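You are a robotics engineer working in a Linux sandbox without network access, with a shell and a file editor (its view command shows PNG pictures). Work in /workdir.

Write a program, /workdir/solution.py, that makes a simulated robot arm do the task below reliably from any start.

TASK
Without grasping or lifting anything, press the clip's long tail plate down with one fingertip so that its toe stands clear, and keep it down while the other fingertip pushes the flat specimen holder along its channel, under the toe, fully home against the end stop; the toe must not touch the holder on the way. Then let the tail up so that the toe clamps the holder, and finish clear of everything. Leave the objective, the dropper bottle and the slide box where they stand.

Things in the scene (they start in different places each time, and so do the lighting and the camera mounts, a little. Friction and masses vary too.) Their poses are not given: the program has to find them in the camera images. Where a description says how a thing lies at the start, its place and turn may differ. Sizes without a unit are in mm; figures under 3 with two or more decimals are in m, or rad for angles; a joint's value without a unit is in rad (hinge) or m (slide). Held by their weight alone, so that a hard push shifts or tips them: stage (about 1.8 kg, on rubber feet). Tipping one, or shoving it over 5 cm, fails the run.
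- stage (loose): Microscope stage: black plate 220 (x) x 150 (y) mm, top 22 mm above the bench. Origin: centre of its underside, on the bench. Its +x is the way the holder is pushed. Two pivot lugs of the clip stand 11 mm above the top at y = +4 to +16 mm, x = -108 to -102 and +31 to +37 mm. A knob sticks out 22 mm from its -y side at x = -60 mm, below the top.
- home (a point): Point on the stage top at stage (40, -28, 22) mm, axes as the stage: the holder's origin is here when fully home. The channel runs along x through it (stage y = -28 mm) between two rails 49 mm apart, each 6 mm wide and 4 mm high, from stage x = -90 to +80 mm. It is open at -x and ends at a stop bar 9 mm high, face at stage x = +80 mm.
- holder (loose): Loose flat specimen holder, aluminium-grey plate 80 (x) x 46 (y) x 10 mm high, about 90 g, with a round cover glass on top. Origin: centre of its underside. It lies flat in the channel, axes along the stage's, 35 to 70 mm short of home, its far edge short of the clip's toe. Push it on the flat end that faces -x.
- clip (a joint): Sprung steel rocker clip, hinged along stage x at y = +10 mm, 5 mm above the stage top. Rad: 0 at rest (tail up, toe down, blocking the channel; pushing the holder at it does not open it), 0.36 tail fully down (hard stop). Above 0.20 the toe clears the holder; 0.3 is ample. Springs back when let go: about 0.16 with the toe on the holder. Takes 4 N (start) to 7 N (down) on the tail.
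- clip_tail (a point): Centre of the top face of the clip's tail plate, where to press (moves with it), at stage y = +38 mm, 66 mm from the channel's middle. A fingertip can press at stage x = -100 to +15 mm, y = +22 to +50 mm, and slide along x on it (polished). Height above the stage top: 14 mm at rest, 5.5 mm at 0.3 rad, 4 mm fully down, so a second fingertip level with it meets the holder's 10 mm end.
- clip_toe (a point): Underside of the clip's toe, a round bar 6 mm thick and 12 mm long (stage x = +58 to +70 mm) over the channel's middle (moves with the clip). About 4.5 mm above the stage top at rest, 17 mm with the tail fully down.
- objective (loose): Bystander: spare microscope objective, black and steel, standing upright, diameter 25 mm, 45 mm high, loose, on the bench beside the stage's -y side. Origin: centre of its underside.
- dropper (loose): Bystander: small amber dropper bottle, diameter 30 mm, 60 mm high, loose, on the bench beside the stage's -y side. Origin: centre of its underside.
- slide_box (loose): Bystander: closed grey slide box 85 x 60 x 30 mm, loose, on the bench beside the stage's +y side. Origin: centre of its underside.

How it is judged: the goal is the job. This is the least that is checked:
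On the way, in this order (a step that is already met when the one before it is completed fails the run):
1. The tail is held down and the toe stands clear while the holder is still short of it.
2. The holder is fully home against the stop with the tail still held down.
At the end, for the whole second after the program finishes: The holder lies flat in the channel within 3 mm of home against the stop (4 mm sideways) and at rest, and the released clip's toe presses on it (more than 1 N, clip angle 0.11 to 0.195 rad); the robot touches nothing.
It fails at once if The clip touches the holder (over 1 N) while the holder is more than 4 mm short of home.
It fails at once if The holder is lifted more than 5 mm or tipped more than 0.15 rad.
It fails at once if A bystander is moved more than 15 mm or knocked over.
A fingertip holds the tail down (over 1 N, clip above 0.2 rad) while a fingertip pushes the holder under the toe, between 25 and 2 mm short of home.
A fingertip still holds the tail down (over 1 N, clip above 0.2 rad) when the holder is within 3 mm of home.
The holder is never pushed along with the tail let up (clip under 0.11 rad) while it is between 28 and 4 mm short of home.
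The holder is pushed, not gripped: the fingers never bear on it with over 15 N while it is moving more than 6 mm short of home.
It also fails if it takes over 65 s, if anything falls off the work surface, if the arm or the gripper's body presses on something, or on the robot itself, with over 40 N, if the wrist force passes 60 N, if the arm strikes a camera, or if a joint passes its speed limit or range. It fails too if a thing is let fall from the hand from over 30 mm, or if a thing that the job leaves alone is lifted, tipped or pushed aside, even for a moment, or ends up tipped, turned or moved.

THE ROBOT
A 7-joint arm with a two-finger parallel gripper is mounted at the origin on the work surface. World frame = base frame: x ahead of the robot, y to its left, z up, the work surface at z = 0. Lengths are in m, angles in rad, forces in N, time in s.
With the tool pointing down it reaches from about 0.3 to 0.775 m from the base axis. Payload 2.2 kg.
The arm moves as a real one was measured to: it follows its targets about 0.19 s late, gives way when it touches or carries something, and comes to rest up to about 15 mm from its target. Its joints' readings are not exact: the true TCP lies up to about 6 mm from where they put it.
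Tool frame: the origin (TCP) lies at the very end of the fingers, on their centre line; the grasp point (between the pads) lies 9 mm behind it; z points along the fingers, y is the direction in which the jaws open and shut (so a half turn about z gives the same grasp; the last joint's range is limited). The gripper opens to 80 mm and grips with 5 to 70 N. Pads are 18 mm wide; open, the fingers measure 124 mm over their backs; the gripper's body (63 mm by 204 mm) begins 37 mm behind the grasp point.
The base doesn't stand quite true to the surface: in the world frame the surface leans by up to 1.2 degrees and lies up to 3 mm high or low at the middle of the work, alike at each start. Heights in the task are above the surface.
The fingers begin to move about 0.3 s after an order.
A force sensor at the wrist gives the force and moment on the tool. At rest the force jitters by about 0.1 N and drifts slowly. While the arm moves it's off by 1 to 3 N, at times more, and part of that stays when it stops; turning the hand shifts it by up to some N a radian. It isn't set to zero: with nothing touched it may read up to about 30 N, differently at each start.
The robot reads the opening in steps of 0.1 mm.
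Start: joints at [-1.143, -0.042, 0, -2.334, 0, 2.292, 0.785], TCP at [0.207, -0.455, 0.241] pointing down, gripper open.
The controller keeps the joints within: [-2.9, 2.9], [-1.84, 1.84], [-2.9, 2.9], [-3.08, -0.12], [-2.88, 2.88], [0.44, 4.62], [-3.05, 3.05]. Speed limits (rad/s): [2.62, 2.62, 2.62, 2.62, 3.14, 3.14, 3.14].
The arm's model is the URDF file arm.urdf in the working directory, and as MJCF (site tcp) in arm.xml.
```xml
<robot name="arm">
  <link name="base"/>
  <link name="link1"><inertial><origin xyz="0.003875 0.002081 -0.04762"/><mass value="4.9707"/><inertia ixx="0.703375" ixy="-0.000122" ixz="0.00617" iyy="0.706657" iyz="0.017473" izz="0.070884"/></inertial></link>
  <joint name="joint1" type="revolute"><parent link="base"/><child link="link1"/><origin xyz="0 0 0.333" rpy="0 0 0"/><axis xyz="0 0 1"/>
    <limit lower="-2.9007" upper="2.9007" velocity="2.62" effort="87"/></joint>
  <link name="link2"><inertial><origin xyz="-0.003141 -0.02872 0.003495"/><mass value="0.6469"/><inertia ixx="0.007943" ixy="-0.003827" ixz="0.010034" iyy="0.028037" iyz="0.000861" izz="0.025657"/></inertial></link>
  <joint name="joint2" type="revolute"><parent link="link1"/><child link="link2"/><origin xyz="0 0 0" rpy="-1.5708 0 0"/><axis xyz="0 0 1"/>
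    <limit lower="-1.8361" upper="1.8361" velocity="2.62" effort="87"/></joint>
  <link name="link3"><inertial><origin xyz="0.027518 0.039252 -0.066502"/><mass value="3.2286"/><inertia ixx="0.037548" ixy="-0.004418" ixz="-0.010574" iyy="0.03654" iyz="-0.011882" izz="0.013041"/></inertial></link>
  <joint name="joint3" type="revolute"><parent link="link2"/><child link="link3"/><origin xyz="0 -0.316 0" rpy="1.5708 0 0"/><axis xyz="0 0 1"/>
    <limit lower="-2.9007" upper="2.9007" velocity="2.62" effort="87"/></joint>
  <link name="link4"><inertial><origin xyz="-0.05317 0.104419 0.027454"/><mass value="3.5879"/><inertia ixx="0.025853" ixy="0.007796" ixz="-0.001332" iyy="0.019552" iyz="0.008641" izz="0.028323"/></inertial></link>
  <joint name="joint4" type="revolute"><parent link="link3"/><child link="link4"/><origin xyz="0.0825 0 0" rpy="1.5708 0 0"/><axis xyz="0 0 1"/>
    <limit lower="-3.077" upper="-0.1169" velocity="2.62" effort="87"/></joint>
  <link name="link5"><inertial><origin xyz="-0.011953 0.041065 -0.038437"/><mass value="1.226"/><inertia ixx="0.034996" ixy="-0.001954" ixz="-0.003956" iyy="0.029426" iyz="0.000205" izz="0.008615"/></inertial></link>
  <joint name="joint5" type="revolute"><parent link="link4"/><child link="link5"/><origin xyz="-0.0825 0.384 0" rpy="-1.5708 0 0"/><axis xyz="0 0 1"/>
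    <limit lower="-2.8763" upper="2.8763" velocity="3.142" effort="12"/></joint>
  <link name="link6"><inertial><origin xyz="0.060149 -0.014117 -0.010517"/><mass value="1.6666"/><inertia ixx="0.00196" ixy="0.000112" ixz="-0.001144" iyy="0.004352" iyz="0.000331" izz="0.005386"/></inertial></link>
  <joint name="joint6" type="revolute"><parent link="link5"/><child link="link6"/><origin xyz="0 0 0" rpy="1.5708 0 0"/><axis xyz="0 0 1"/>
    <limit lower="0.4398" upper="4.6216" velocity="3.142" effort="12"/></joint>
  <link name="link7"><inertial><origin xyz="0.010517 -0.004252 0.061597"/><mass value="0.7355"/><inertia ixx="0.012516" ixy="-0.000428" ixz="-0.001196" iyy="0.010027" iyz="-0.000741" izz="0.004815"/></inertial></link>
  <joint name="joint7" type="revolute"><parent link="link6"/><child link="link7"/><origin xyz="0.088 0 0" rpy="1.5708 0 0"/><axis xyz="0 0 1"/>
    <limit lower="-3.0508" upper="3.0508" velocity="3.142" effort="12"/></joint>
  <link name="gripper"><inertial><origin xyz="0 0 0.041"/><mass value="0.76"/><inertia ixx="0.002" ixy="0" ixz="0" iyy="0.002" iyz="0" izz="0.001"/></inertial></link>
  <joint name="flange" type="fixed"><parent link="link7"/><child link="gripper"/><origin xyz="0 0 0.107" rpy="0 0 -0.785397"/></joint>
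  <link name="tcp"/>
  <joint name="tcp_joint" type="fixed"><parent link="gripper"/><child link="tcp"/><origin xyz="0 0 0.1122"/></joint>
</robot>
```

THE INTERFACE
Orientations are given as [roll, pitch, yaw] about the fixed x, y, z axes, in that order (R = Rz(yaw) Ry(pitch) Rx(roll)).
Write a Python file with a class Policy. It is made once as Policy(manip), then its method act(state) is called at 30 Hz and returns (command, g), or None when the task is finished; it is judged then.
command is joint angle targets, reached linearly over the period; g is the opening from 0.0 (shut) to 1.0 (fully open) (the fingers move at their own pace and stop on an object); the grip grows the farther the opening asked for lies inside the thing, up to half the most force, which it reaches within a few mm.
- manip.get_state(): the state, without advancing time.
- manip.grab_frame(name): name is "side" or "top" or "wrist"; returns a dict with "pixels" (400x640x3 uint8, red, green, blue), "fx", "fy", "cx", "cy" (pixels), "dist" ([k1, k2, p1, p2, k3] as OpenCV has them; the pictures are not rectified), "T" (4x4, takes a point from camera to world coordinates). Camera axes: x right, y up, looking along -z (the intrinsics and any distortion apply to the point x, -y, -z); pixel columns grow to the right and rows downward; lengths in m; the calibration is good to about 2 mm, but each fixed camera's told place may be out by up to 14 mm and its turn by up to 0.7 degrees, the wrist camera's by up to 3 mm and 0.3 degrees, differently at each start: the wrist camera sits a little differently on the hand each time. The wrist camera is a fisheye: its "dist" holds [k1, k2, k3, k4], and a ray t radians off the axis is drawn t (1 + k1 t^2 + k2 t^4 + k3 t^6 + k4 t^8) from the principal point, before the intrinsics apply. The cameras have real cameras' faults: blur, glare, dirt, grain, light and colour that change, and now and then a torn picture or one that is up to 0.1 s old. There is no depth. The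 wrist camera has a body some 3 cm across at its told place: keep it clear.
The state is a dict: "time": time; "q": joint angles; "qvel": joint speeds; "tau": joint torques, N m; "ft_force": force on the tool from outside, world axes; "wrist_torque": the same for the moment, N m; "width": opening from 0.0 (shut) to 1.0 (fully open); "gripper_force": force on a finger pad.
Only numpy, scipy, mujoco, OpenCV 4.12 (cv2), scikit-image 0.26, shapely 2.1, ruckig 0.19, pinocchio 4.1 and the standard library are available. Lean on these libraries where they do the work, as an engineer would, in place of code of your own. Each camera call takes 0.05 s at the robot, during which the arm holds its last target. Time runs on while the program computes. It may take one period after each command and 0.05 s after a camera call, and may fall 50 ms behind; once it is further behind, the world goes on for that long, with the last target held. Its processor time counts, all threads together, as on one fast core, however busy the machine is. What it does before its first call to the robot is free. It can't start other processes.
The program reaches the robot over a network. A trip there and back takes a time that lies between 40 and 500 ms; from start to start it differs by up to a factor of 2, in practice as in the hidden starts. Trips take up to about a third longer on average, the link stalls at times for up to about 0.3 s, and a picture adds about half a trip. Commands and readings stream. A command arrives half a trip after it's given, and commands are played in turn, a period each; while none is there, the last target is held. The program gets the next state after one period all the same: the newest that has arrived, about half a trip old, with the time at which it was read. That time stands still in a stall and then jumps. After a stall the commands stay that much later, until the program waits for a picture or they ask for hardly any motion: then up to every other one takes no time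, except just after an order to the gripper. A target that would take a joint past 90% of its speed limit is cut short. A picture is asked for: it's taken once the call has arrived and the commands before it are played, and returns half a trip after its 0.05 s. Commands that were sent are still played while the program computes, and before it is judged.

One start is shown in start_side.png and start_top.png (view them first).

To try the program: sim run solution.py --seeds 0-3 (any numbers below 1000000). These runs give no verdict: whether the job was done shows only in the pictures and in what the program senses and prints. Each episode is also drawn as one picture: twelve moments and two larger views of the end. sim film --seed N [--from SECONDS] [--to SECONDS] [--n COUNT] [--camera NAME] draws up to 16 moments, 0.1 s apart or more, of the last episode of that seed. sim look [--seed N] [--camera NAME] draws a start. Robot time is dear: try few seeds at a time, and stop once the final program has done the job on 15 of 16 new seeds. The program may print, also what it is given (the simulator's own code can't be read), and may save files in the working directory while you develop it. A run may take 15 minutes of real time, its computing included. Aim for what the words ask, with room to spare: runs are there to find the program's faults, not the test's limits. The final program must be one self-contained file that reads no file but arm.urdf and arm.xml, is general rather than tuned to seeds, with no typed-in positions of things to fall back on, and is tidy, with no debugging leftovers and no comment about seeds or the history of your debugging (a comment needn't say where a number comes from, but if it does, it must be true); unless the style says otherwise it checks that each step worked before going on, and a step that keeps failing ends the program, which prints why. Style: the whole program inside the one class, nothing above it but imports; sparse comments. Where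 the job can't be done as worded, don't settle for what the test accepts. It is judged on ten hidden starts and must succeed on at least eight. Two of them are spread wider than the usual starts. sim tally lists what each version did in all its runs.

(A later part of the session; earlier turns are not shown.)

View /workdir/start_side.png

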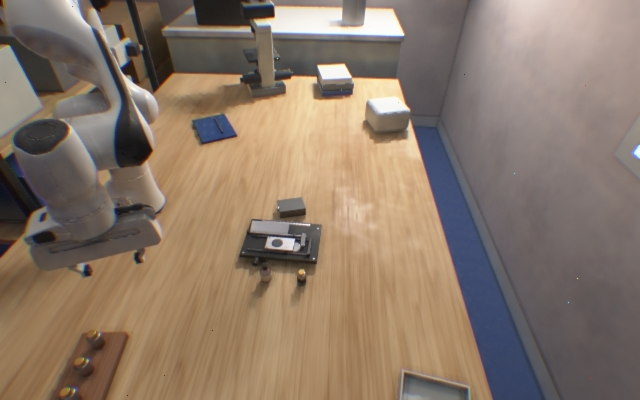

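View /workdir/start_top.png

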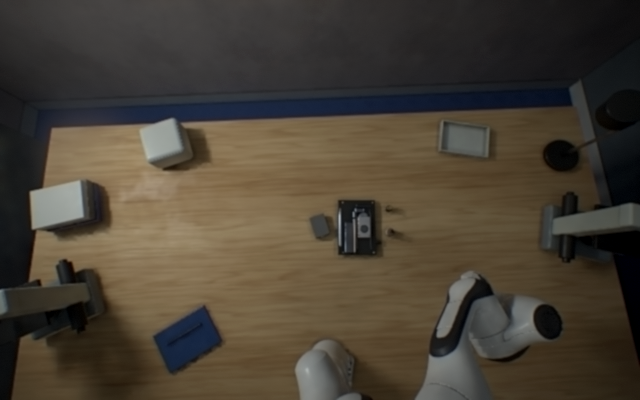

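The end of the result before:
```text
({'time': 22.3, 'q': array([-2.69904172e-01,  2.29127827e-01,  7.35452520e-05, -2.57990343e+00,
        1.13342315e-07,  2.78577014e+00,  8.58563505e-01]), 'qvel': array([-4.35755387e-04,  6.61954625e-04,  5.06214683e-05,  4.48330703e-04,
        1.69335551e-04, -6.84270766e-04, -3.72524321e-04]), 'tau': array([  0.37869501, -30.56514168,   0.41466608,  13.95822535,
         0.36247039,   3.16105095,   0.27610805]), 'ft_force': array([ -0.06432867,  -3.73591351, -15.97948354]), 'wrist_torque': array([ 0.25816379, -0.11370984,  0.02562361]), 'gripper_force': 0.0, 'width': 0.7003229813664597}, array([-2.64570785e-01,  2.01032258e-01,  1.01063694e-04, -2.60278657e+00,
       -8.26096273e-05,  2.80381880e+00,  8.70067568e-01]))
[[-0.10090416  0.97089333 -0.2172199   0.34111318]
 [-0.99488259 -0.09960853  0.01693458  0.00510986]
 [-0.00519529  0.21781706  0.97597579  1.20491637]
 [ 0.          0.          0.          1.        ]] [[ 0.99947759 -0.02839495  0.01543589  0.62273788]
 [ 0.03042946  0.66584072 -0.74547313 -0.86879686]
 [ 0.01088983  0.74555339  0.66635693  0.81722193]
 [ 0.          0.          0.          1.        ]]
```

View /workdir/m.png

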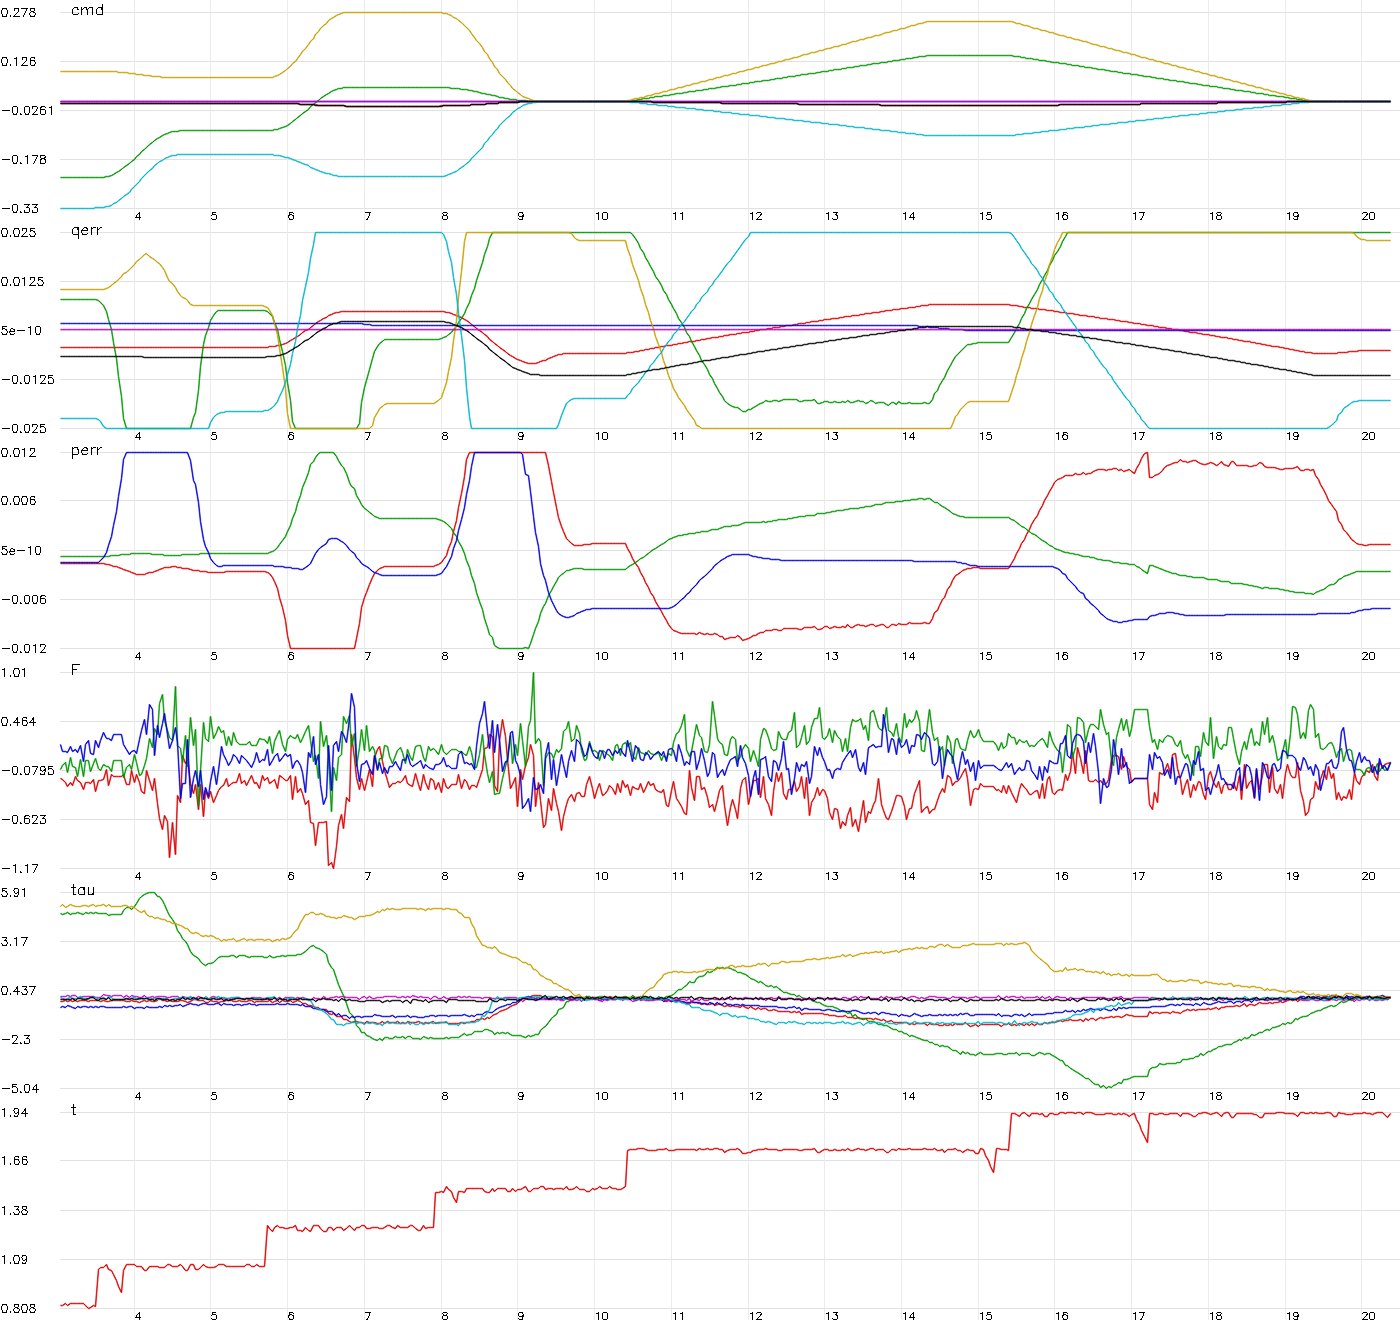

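```bash
cd /workdir; cat > solution.py <<'E'
import cv2
import mujoco
import numpy as np
from scipy.ndimage import gaussian_filter1d
from scipy.optimize import least_squares
from scipy.spatial.transform import Rotation


class Policy:
    """Holds the clip's tail down with one fingertip while the other slides the holder home.

    The stage frame used here has its origin at the centre of the stage's top face.
    The steps are generators that yield once per control period.
    """

    DT = 1 / 30
    DOWN = np.diag([1.0, -1.0, -1.0])

    STAGE_HALF = (0.110, 0.075)
    STAGE_TOP = 0.022
    HOLDER_HALF = (0.040, 0.023)
    HOLDER_TOP = 0.010
    HOME_X = 0.040
    CHANNEL_Y = -0.028
    TAIL_Y = 0.038
    TAIL_DOWN_Z = 0.004

    PAD_HALF = 0.009
    TIP_THICKNESS = 0.011
    HAND_Y = (TAIL_Y + CHANNEL_Y) / 2
    OPENING = (TAIL_Y - CHANNEL_Y - TIP_THICKNESS) / 0.080

    PRESS_FORCE = 12.0
    HOLD_FORCE = 8.5
    SEAT_FORCE = 4.0
    FORCE_LIMIT = 30.0

    def __init__(self, manip):
        cv2.setNumThreads(1)
        self.manip = manip
        self.model = mujoco.MjModel.from_xml_path("arm.xml")
        self.data = mujoco.MjData(self.model)
        self.steps = self.run()
        self.state = None
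        self.q = None
        self.origin = np.zeros(3)
        self.axes = np.eye(3)
        self.holder_x = 0.0
        self.target = np.zeros(6)
        self.pose = np.zeros(6)
        self.raw_force = None
        self.zero = None

    def act(self, state):
        self.state = state
        if self.q is None:
            self.q = np.array(state["q"], float)
            self.raw_force = np.array(state["ft_force"], float)
        self.raw_force += 0.35 * (state["ft_force"] - self.raw_force)
        self.update_pose()
        try:
            next(self.steps)
        except StopIteration:
            return None
        return self.q, self.OPENING

    # The job

    def run(self):
        try:
            yield from self.find_stage()
            yield from self.hold_tail()
            yield from self.push_home()
            yield from self.release()
            yield from self.inspect()
        except RuntimeError as error:
            print(f"Stopped: {error}")
            if self.zero is not None:
                yield from self.withdraw()

    def find_stage(self):
        for camera in ("top", "side", "top"):
            frame = self.manip.grab_frame(camera)
            score, centre, yaw = self.match_stage(
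                frame, (0.53, 0.0), (0.27, 0.45), 0.005, np.radians(np.arange(-90, 90, 5)))
            if score < 0.4:
                continue
            self.set_stage(centre, yaw)
            yield from self.move((-0.01, 0.0, 0.27), pitch=-0.2)
            turns = yaw + np.radians(np.arange(-10, 11, 2))
            score, centre, yaw = self.match_stage(
                self.manip.grab_frame("wrist"), centre[:2], (0.06, 0.06), 0.0025,
                np.r_[turns, turns + np.pi])
            if score < 0.4:
                continue
            self.set_stage(centre, yaw)
            if (yield from self.measure(0.008, np.arange(-0.040, 0.046, 0.001))):
                return
        raise RuntimeError("the stage and the holder were not found")

    def hold_tail(self):
        for _ in range(3):
            x = self.holder_x - self.HOLDER_HALF[0] - self.PAD_HALF - 0.009
            yield from self.move((min(x, -0.075), self.HAND_Y, 0.075))
            why = "the stage could not be measured from close by"
            if not (yield from self.measure(0.006, self.holder_x + np.arange(-0.010, 0.010, 0.001))):
                continue
            x = max(self.holder_x - self.HOLDER_HALF[0] - self.PAD_HALF - 0.009, -0.090)
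            why = "the hand does not settle over the tail"
            if not (yield from self.align((x, self.HAND_Y, 0.030))):
                continue
            why = "the tail does not go down"
            if (yield from self.press(x)):
                return
            yield from self.withdraw()
        raise RuntimeError(why)

    def align(self, goal):
        yield from self.move(goal, settle=0.0, speed=0.5)
        yield from self.wait(0.7)
        goal = np.r_[goal, 0.0, 0.0, 0.0]
        tolerance = np.array([0.0015, 0.0015, 0.004, 0.006, 0.015, 0.015])
        for _ in self.periods(6.0):
            if np.all(np.abs(goal - self.pose) < tolerance):
                return True
            yield from self.servo(goal)
        return np.all(np.abs(goal - self.pose) < 2 * tolerance)

    def press(self, x):
        self.zero = self.raw_force.copy()
        self.touch_z = None
        for _ in self.periods(12.0):
            load = self.force()[2]
            if load < 2.0:
                self.touch_z = self.pose[2]
            if load > self.PRESS_FORCE - 1.5:
                self.down_z = self.pose[2]
                return self.touch_z - self.down_z > 0.007 and abs(self.down_z - self.TAIL_DOWN_Z) < 0.007
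            if self.pose[2] < self.TAIL_DOWN_Z - 0.009:
                break
            yield from self.servo((x, self.HAND_Y, 0, 0, 0, 0), vz=self.press_speed())
        return False

    def push_home(self):
        home = self.HOME_X - self.HOLDER_HALF[0] - self.PAD_HALF
        drag, trail, speed = [], [], 0.0
        for _ in self.periods(25.0):
            force, left = self.force(), home - self.pose[0]
            if left > 0.008:
                drag.append(-force[0])
            excess = -force[0] - np.median(drag[-60:] or [0.0])
            trail.append(self.pose[0])
            held = force[2] > self.HOLD_FORCE
            stalled = len(trail) > 20 and trail[-1] - trail[-20] < 0.0005
            if held and stalled and excess > self.SEAT_FORCE and abs(left) < 0.006:
                return
            if left < -0.010:
                raise RuntimeError("the finger went past home without meeting the stop")
            wanted = np.clip(0.5 * left, 0.004, 0.014) if held else 0.0
            wanted = min(wanted, 0.0012 * (self.SEAT_FORCE + 2.0 - excess), 0.0012 * (14.0 + force[0]))
            speed = min(wanted, speed + 0.015 * self.DT)
            yield from self.servo((0, self.HAND_Y, 0, 0, 0, 0), vx=speed, vz=self.press_speed())
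        raise RuntimeError(f"the holder is stuck {1000 * left:.0f} mm short of home")

    def release(self):
        # The pushing finger leaves the holder first, so that it cannot drag it up.
        self.down_z = self.pose[2]
        x = self.pose[0]
        for _ in self.periods(6.0):
            if self.pose[0] < x - 0.003:
                break
            yield from self.servo((0, self.HAND_Y, 0, 0, 0, 0), vx=-0.010, vz=self.press_speed())
        else:
            raise RuntimeError("the finger does not come away from the holder")
        for _ in self.periods(8.0):
            if self.pose[2] > self.down_z + 0.014:
                break
            yield from self.servo((x - 0.008, self.HAND_Y, 0, 0, 0, 0), vz=0.012)
        else:
            raise RuntimeError("the finger does not come off the tail")
        yield from self.withdraw()

    def inspect(self):
        yield from self.move((0.035, self.HAND_Y, 0.110))
        if not (yield from self.measure(0.006, self.HOME_X + np.arange(-0.020, 0.008, 0.001))):
            raise RuntimeError("the holder could not be checked after the release")
        short = self.HOME_X - self.holder_x
        if abs(short) > 0.003:
            raise RuntimeError(f"the holder lies {1000 * short:.1f} mm short of home")
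        print(f"Done: the holder is measured {1000 * abs(short):.1f} mm from home.")

    def withdraw(self):
        self.zero = None
        yield from self.move((*self.target[:2], 0.075), settle=0.0)

    # Motion

    def periods(self, seconds):
        return range(round(seconds / self.DT))

    def wait(self, seconds):
        for _ in self.periods(seconds):
            yield

    def forward(self, q):
        self.data.qpos[:] = q
        mujoco.mj_kinematics(self.model, self.data)
        return self.data.site_xpos[0].copy(), self.data.site_xmat[0].reshape(3, 3).copy()

    def inverse(self, pose):
        """Joint angles for a pose (position, rotation vector from pointing down) in the stage frame."""
        position = self.origin + self.axes @ pose[:3]
        rotation = self.axes @ Rotation.from_rotvec(pose[3:]).as_matrix() @ self.DOWN
        q, jacobian = self.q.copy(), np.zeros((6, 7))
        free = [0, 1, 3, 4, 5, 6]
        low, high = self.model.jnt_range.T
        for _ in range(80):
            p, r = self.forward(q)
            error = np.r_[position - p, Rotation.from_matrix(rotation @ r.T).as_rotvec()]
            if np.abs(error).max() < 1e-5:
                return q
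            mujoco.mj_comPos(self.model, self.data)
            mujoco.mj_jacSite(self.model, self.data, jacobian[:3], jacobian[3:], 0)
            j = jacobian[:, free]
            step = np.linalg.solve(j.T @ j + 1e-5 * np.eye(6), j.T @ error)
            q[free] += step * min(1.0, 0.2 / np.abs(step).max())
            q = np.clip(q, low + 0.04, high - 0.04)
        raise RuntimeError("the stage is out of reach")

    def update_pose(self):
        p, r = self.forward(self.state["q"])
        turn = Rotation.from_matrix(self.axes.T @ r @ self.DOWN).as_rotvec()
        self.pose = np.r_[self.axes.T @ (p - self.origin), turn]

    def force(self):
        return self.axes.T @ (self.raw_force - self.zero)

    def move(self, position, pitch=0.0, settle=0.5, speed=1.0):
        self.target = np.r_[position, 0.0, pitch, 0.0]
        start, end = self.q, self.inverse(self.target)
        count = len(self.periods((0.7 + 1.3 * np.abs(end - start).max()) / speed))
        for u in np.linspace(0, 1, count):
            self.q = start + (end - start) * u ** 3 * (10 - 15 * u + 6 * u * u)
            yield
        yield from self.wait(settle)

    def servo(self, goal, vx=None, vz=None):
        """One period of slow integral action towards the goal; x and z may be given a speed instead."""
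        rate = 0.8 * (goal - self.pose)
        if vx is not None:
            rate[0] = vx
        if vz is not None:
            rate[2] = vz
        self.target = self.target + rate * self.DT
        if self.zero is not None and np.linalg.norm(self.force()) > self.FORCE_LIMIT:
            raise RuntimeError("the force on the hand is too high")
        self.q = self.inverse(self.target)
        yield

    def press_speed(self):
        return np.clip(0.0008 * (self.force()[2] - self.PRESS_FORCE), -0.009, 0.006)

    # Vision

    def set_stage(self, origin, yaw):
        self.origin = np.array(origin, float)
        self.axes = Rotation.from_euler("z", yaw).as_matrix()

    @staticmethod
    def project(frame, points):
        pose = np.asarray(frame["T"])
        rays = (points.reshape(-1, 1, 3) - pose[:3, 3]) @ pose[:3, :3] * (1, -1, -1)
        matrix = np.array([[frame["fx"], 0, frame["cx"]], [0, frame["fy"], frame["cy"]], [0, 0, 1.0]])
        dist = np.asarray(frame["dist"], float)
        lens = cv2.fisheye if len(dist) == 4 else cv2
        pixels = lens.projectPoints(rays, np.zeros(3), np.zeros(3), matrix, dist)[0]
        return pixels.reshape(*points.shape[:-1], 2)

    def sample(self, frame, points):
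        """Log brightness at world points, in red, where bench and stage differ most."""
        red = frame["pixels"][..., 0].astype(np.float32)
        pixels = self.project(frame, points).astype(np.float32)
        return np.log(cv2.remap(red, pixels, None, cv2.INTER_LINEAR, borderMode=cv2.BORDER_REPLICATE) + 12)

    def match_stage(self, frame, centre, span, step, yaws):
        """Correlates a sketch of the stage with the picture, mapped onto the plane of the stage top."""
        half = round(0.155 / step)
        xs, ys = (c + step * np.arange(-round(s / step) - half, round(s / step) + half + 1)
                  for c, s in zip(centre, span))
        x, y = np.meshgrid(xs, ys)
        plan = self.sample(frame, np.dstack([x, y, np.full_like(x, self.STAGE_TOP)]))
        u, v = np.meshgrid(*[step * np.arange(-half, half + 1)] * 2)
        best = (-1.0, None, None)
        for yaw in yaws:
            x, y = u * np.cos(yaw) + v * np.sin(yaw), v * np.cos(yaw) - u * np.sin(yaw)
            outside = np.maximum(abs(x) - self.STAGE_HALF[0], abs(y) - self.STAGE_HALF[1])
            sketch = (outside > 0).astype(np.float32)
            sketch[(abs(x + 0.005) < 0.048) & (abs(y - self.CHANNEL_Y) < self.HOLDER_HALF[1])] = 0.7
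            sketch[(abs(x + 0.042) < 0.060) & (abs(y - 0.031) < 0.022)] = 0.6
            scores = cv2.matchTemplate(plan, sketch, cv2.TM_CCOEFF_NORMED,
                                       mask=(outside < 0.016).astype(np.float32))
            _, score, _, (i, j) = cv2.minMaxLoc(np.nan_to_num(scores, posinf=0.0))
            if score > best[0]:
                best = (score, np.array([xs[i + half], ys[j + half], self.STAGE_TOP]), yaw)
        return best

    def measure(self, reach, holder_places):
        """Updates the stage frame and the holder's place once two wrist pictures agree on them."""
        fits = []
        for _ in range(5):
            fit = self.fit_edges(self.manip.grab_frame("wrist"), reach, holder_places)
            yield
            if fit is None:
                continue
            for other in fits:
                if np.all(np.abs(fit - other)[[0, 1, 2, 5, 6]] < (0.0015, 0.0015, 0.003, 0.01, 0.0015)):
                    fit = (fit + other) / 2
                    self.origin, self.axes = self.corrected_frame(fit)
                    self.holder_x = fit[6]
                    return True
            fits.append(fit)
        return False

    def corrected_frame(self, fit):
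        return self.origin + self.axes @ fit[:3], self.axes @ Rotation.from_rotvec(fit[3:6]).as_matrix()

    @staticmethod
    def outline(half, spacing):
        """Points round a rectangle, their outward normals and the number of their side."""
        rows = []
        for side, (nx, ny) in enumerate(((-1, 0), (1, 0), (0, -1), (0, 1))):
            length = half[abs(nx)] - 0.003
            for s in np.arange(-length, length, spacing):
                rows.append((nx * half[0] + s * abs(ny), ny * half[1] + s * abs(nx), 0, nx, ny, 0, side))
        rows = np.array(rows)
        return rows[:, :3], rows[:, 3:6], rows[:, 6].astype(int)

    def fit_edges(self, frame, reach, holder_places):
        """Fits the stage's and the holder's outlines to a wrist picture.

        Returns the shift and turn of the stage frame, then the holder's x, side play and yaw, or None.
        """
        stage, holder = self.outline(self.STAGE_HALF, 0.004), self.outline(self.HOLDER_HALF, 0.002)
        points, normals = np.vstack([stage[0], holder[0]]), np.vstack([stage[1], holder[1]])
        sides = np.r_[stage[2], holder[2] + 4]
        on_holder = sides >= 4
        polarity = np.where(on_holder, -1.0, 1.0)[:, None]

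        def place(fit, shift=0.0):
            p = points + normals * shift
            p[on_holder] = (Rotation.from_rotvec((0, 0, fit[8])).apply(p[on_holder])
                            + (fit[6], self.CHANNEL_Y + fit[7], self.HOLDER_TOP))
            origin, axes = self.corrected_frame(fit)
            return origin + p @ axes.T

        def gradients(fit, offsets):
            at = place(fit)
            rays = at[:, None] + (place(fit, 1.0) - at)[:, None] * offsets[:, None]
            profiles = gaussian_filter1d(self.sample(frame, rays), 2.0, axis=1, order=1, mode="nearest")
            u, v = self.project(frame, at).T
            fingers = (v > 300) & (abs(u - 305) > 75)
            visible = (u > 6) & (u < 634) & (v > 6) & (v < 394) & ~fingers
            return polarity * profiles, visible

        fit = np.zeros(9)
        scores = []
        for fit[6] in holder_places:
            slopes, visible = gradients(fit, np.arange(-0.002, 0.0021, 0.0004))
            strength = slopes.max(axis=1) * visible
            scores.append(2 * strength[sides == 4].sum() + strength[sides == 5].sum())
        fit[6] = holder_places[np.argmax(gaussian_filter1d(scores, 1.0))]

        prior = np.array([0.01, 0.01, 0.01, 0.005, 0.005, 0.1, 1.0, 0.001, 0.02])
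        for window in (reach, reach / 2, 0.002):
            offsets = np.arange(-window, window + 1e-6, 0.00025)
            slopes, visible = gradients(fit, offsets)
            used = visible & (slopes.max(axis=1) > 0.02)
            if used.sum() < 40:
                return None
            found = offsets[slopes.argmax(axis=1)]
            seen = self.project(frame, place(fit, found[:, None]))[used]
            along = self.project(frame, place(fit, found[:, None]) + 0.001 * np.cross(
                self.axes[:, 2], place(fit, 1.0) - place(fit)))[used] - seen
            across = along[:, ::-1] * (1, -1) / np.linalg.norm(along, axis=1, keepdims=True)

            def misses(fit):
                return np.sum((self.project(frame, place(fit))[used] - seen) * across, axis=1)

            def residuals(fit):
                return np.r_[np.arcsinh(misses(fit)) / 2, fit / prior]

            fit = least_squares(residuals, fit, x_scale=prior.clip(max=0.01), max_nfev=10, ftol=1e-3).x

        good = np.zeros(len(points), bool)
        good[used] = np.abs(misses(fit)) < 2.0
        counts = np.bincount(sides[good], minlength=8)
        supported = min(counts[:2].sum(), counts[2], counts[3], counts[4], counts[6:].sum()) >= 8
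        return fit if supported and good.sum() > 0.55 * visible.sum() else None
E
cat > off.py <<'E'
import pickle,glob,numpy as np,cv2,time
from solution import Policy
np.set_printoptions(precision=2,suppress=True,linewidth=150)
def draw(P,f,fit):
    im=cv2.resize((255*(f['pixels'][...,::-1]/255)**.6).astype('u1'),None,fx=1,fy=1)
    if fit is None: return im
    o,A=P.corrected_frame(fit)
    p=np.vstack([P.outline(P.STAGE_HALF,.004)[0],P.outline(P.HOLDER_HALF,.004)[0]+(fit[6],P.CHANNEL_Y+fit[7],.01)])
    for u,v in P.project(f,o+p@A.T): cv2.circle(im,(int(round(u)),int(round(v))),1,(0,0,255),-1)
    return im
if __name__=='__main__':
  rows=[]
  for n in sorted(glob.glob('d/e_*')):
    log,fr=pickle.load(open(n,'rb')); P=Policy(None); ims=[]
    for k in (1,0):
        t=time.time(); s,c,a=P.match_stage(fr[k][1],(0.53, 0.0), (0.27, 0.45), 0.005, np.radians(np.arange(-90, 90, 5))); print(s,c*1000,a,time.time()-t)
    s,c,a=P.match_stage(fr[3][1],c[:2],(.06,.06),.0025,a+np.radians(np.arange(-10,11,2))); print(s,c*1000,a)
    P.set_stage(c,a)
    for k in (3,4,5,6):
        t=time.time(); fit=P.fit_edges(fr[k][1],.008,np.arange(-.04,.046,.001)); ims.append(draw(P,fr[k][1],fit))
        print(None if fit is None else fit*1000,time.time()-t)
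        if fit is not None: P.origin,P.axes=P.corrected_frame(fit)
    rows.append(np.vstack(ims))
  cv2.imwrite('m.png',np.hstack(rows))
E
python off.py
```

View /workdir/m.png

```text
0.38785892724990845 [505. 305.  22.] -1.5707963267948966 0.24933338165283203
0.7654552459716797 [ 500. -145.   22.] -0.3490658503988659 0.21608471870422363
0.5652679204940796 [ 487.5 -147.5   22. ] -0.3490658503988659
[  2.23  -0.9   -0.3   -3.17   0.83 -10.31 -10.     0.13  -5.31] 0.11999821662902832
[ -0.11   1.75   0.91  -6.4    1.13   5.55 -10.2    1.35  -5.35] 0.12413549423217773
None 0.12411808967590332
[-1.37  2.27 -0.37 -5.61 -4.92 -1.05 -9.71  0.32 -6.69] 0.11953949928283691
0.3827303349971771 [ 495. -140.   22.] -1.4835298641951802 0.22381353378295898
0.6679971218109131 [ 520. -125.   22.] 0.08726646259971647 0.2288379669189453
0.5137510299682617 [ 515.  -117.5   22. ] -0.017453292519943306
None 0.1288611888885498
[  7.6    5.72   2.79  -7.31   2.04 107.44 -28.1    0.88  -6.35] 0.14150714874267578
None 0.1225581169128418
[ -1.04   2.36  -1.8   -6.58  -0.85  -5.   -28.     0.03   8.43] 0.13195347785949707
0.5395787358283997 [605. 205.  22.] 0.3490658503988659 0.22861433029174805
0.6674015522003174 [590. 240.  22.] 0.4363323129985824 0.21665430068969727
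0.5937386155128479 [592.5 215.   22. ] 0.4363323129985824
[  1.3    1.26   4.27  -1.76   0.23 -25.84  -5.04  -0.82   1.6 ] 0.11917424201965332
None 0.12641501426696777
None 0.12177038192749023
[  4.06   2.09  -1.68  -4.41  -3.89   5.48 -10.79  -0.87   3.78] 0.12070274353027344
```

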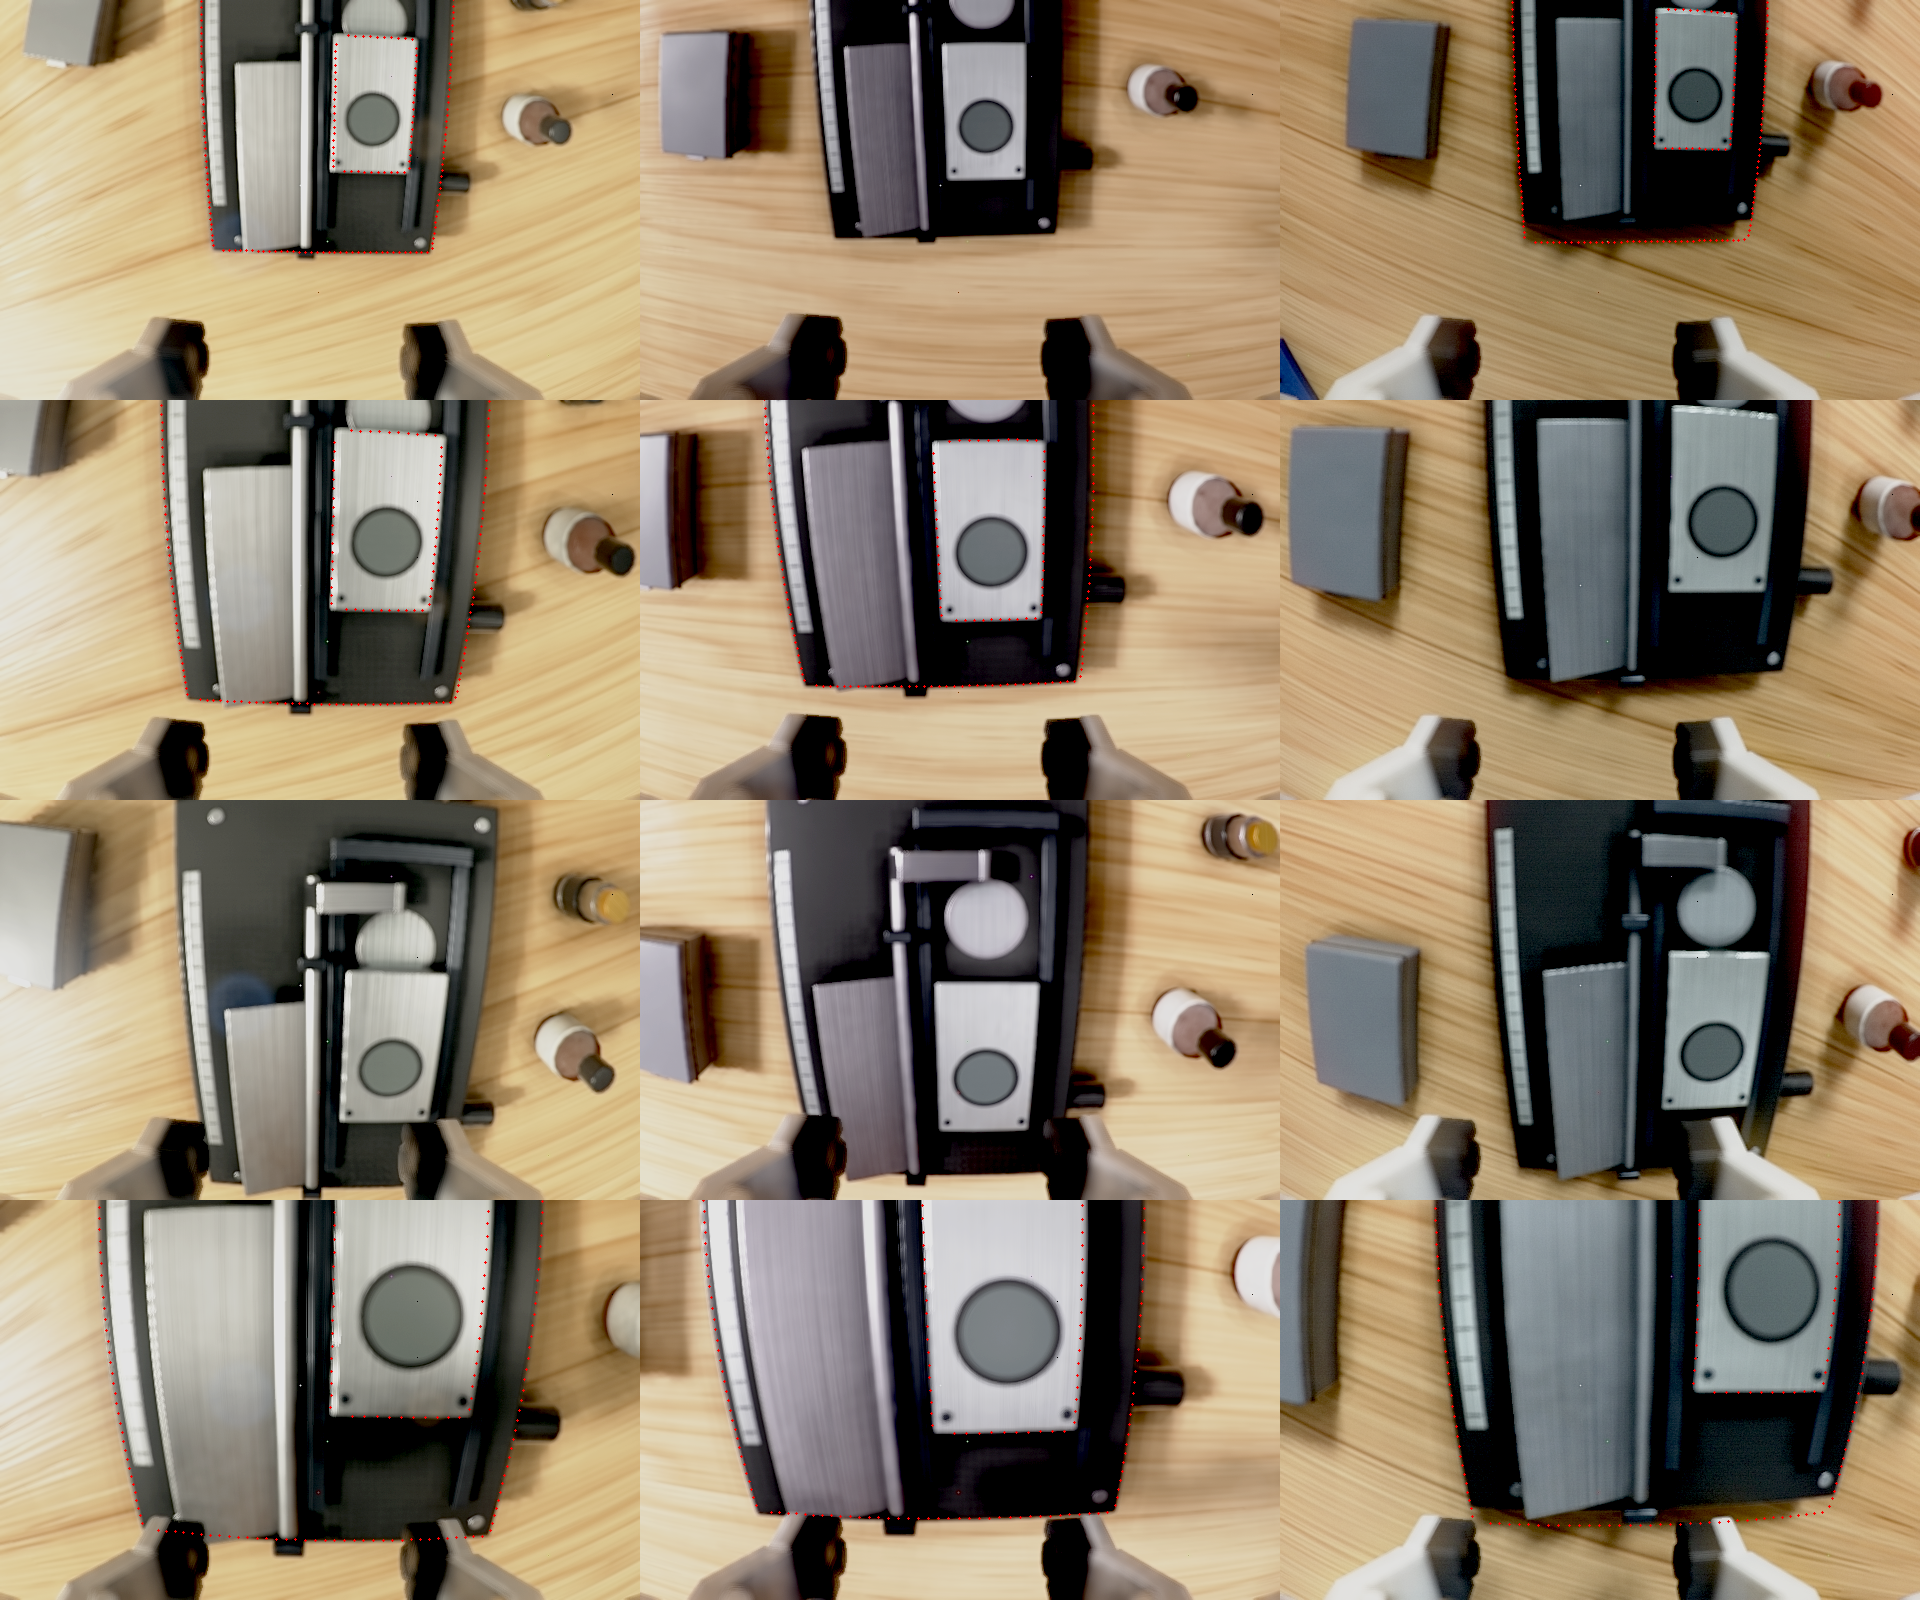

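```bash
cd /workdir; cat > rect.py <<'E'
from off import *
rows=[]
for n,c,a in [('d/e_0.500_-0.148.pkl',(.4895,-.149,.022),-.355),('d/e_0.520_-0.128.pkl',(.5225,-.112,.022),.09)]:
    log,fr=pickle.load(open(n,'rb')); P=Policy(None); P.set_stage(c,a); ims=[]
    for k in (4,4):
        fit=P.fit_edges(fr[k][1],.008,np.arange(-.04,.046,.001)); P.origin,P.axes=P.corrected_frame(fit)
    for k in (4,5):
        x,y=np.meshgrid(np.arange(-.12,.12,.00025),np.arange(.085,-.085,-.00025))
        uv=P.project(fr[k][1],P.origin+np.dstack([x,y,0*x])@P.axes.T).astype('f4')
        im=cv2.remap(fr[k][1]['pixels'][...,::-1].copy(),uv,None,1)
        for v in range(-120,120,10): cv2.line(im,((v+120)*4,0),((v+120)*4,680),(0,255,0) if v%50==0 else (0,120,0),1)
        for v in range(-80,90,10): cv2.line(im,(0,(85-v)*4),(960,(85-v)*4),(0,255,0) if v%50==0 else (0,120,0),1)
        ims.append(im)
    T=fr[4][1]['T'];print(P.axes.T@(T[:3,3]-P.origin),P.axes.T@(fr[5][1]['T'][:3,3]-P.origin))
    rows.append(np.hstack(ims))
cv2.imwrite('m.png',np.vstack(rows))
E
python rect.py
```

View /workdir/m.png

```text
Traceback (most recent call last):
  File "/workdir/rect.py", line 6, in <module>
    fit=P.fit_edges(fr[k][1],.008,np.arange(-.04,.046,.001)); P.origin,P.axes=P.corrected_frame(fit)
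                                                                              ~~~~~~~~~~~~~~~~~^^^^^
  File "/workdir/solution.py", line 325, in corrected_frame
    return self.origin + self.axes @ fit[:3], self.axes @ Rotation.from_rotvec(fit[3:6]).as_matrix()
                                     ~~~^^^^
TypeError: 'NoneType' object is not subscriptable
```

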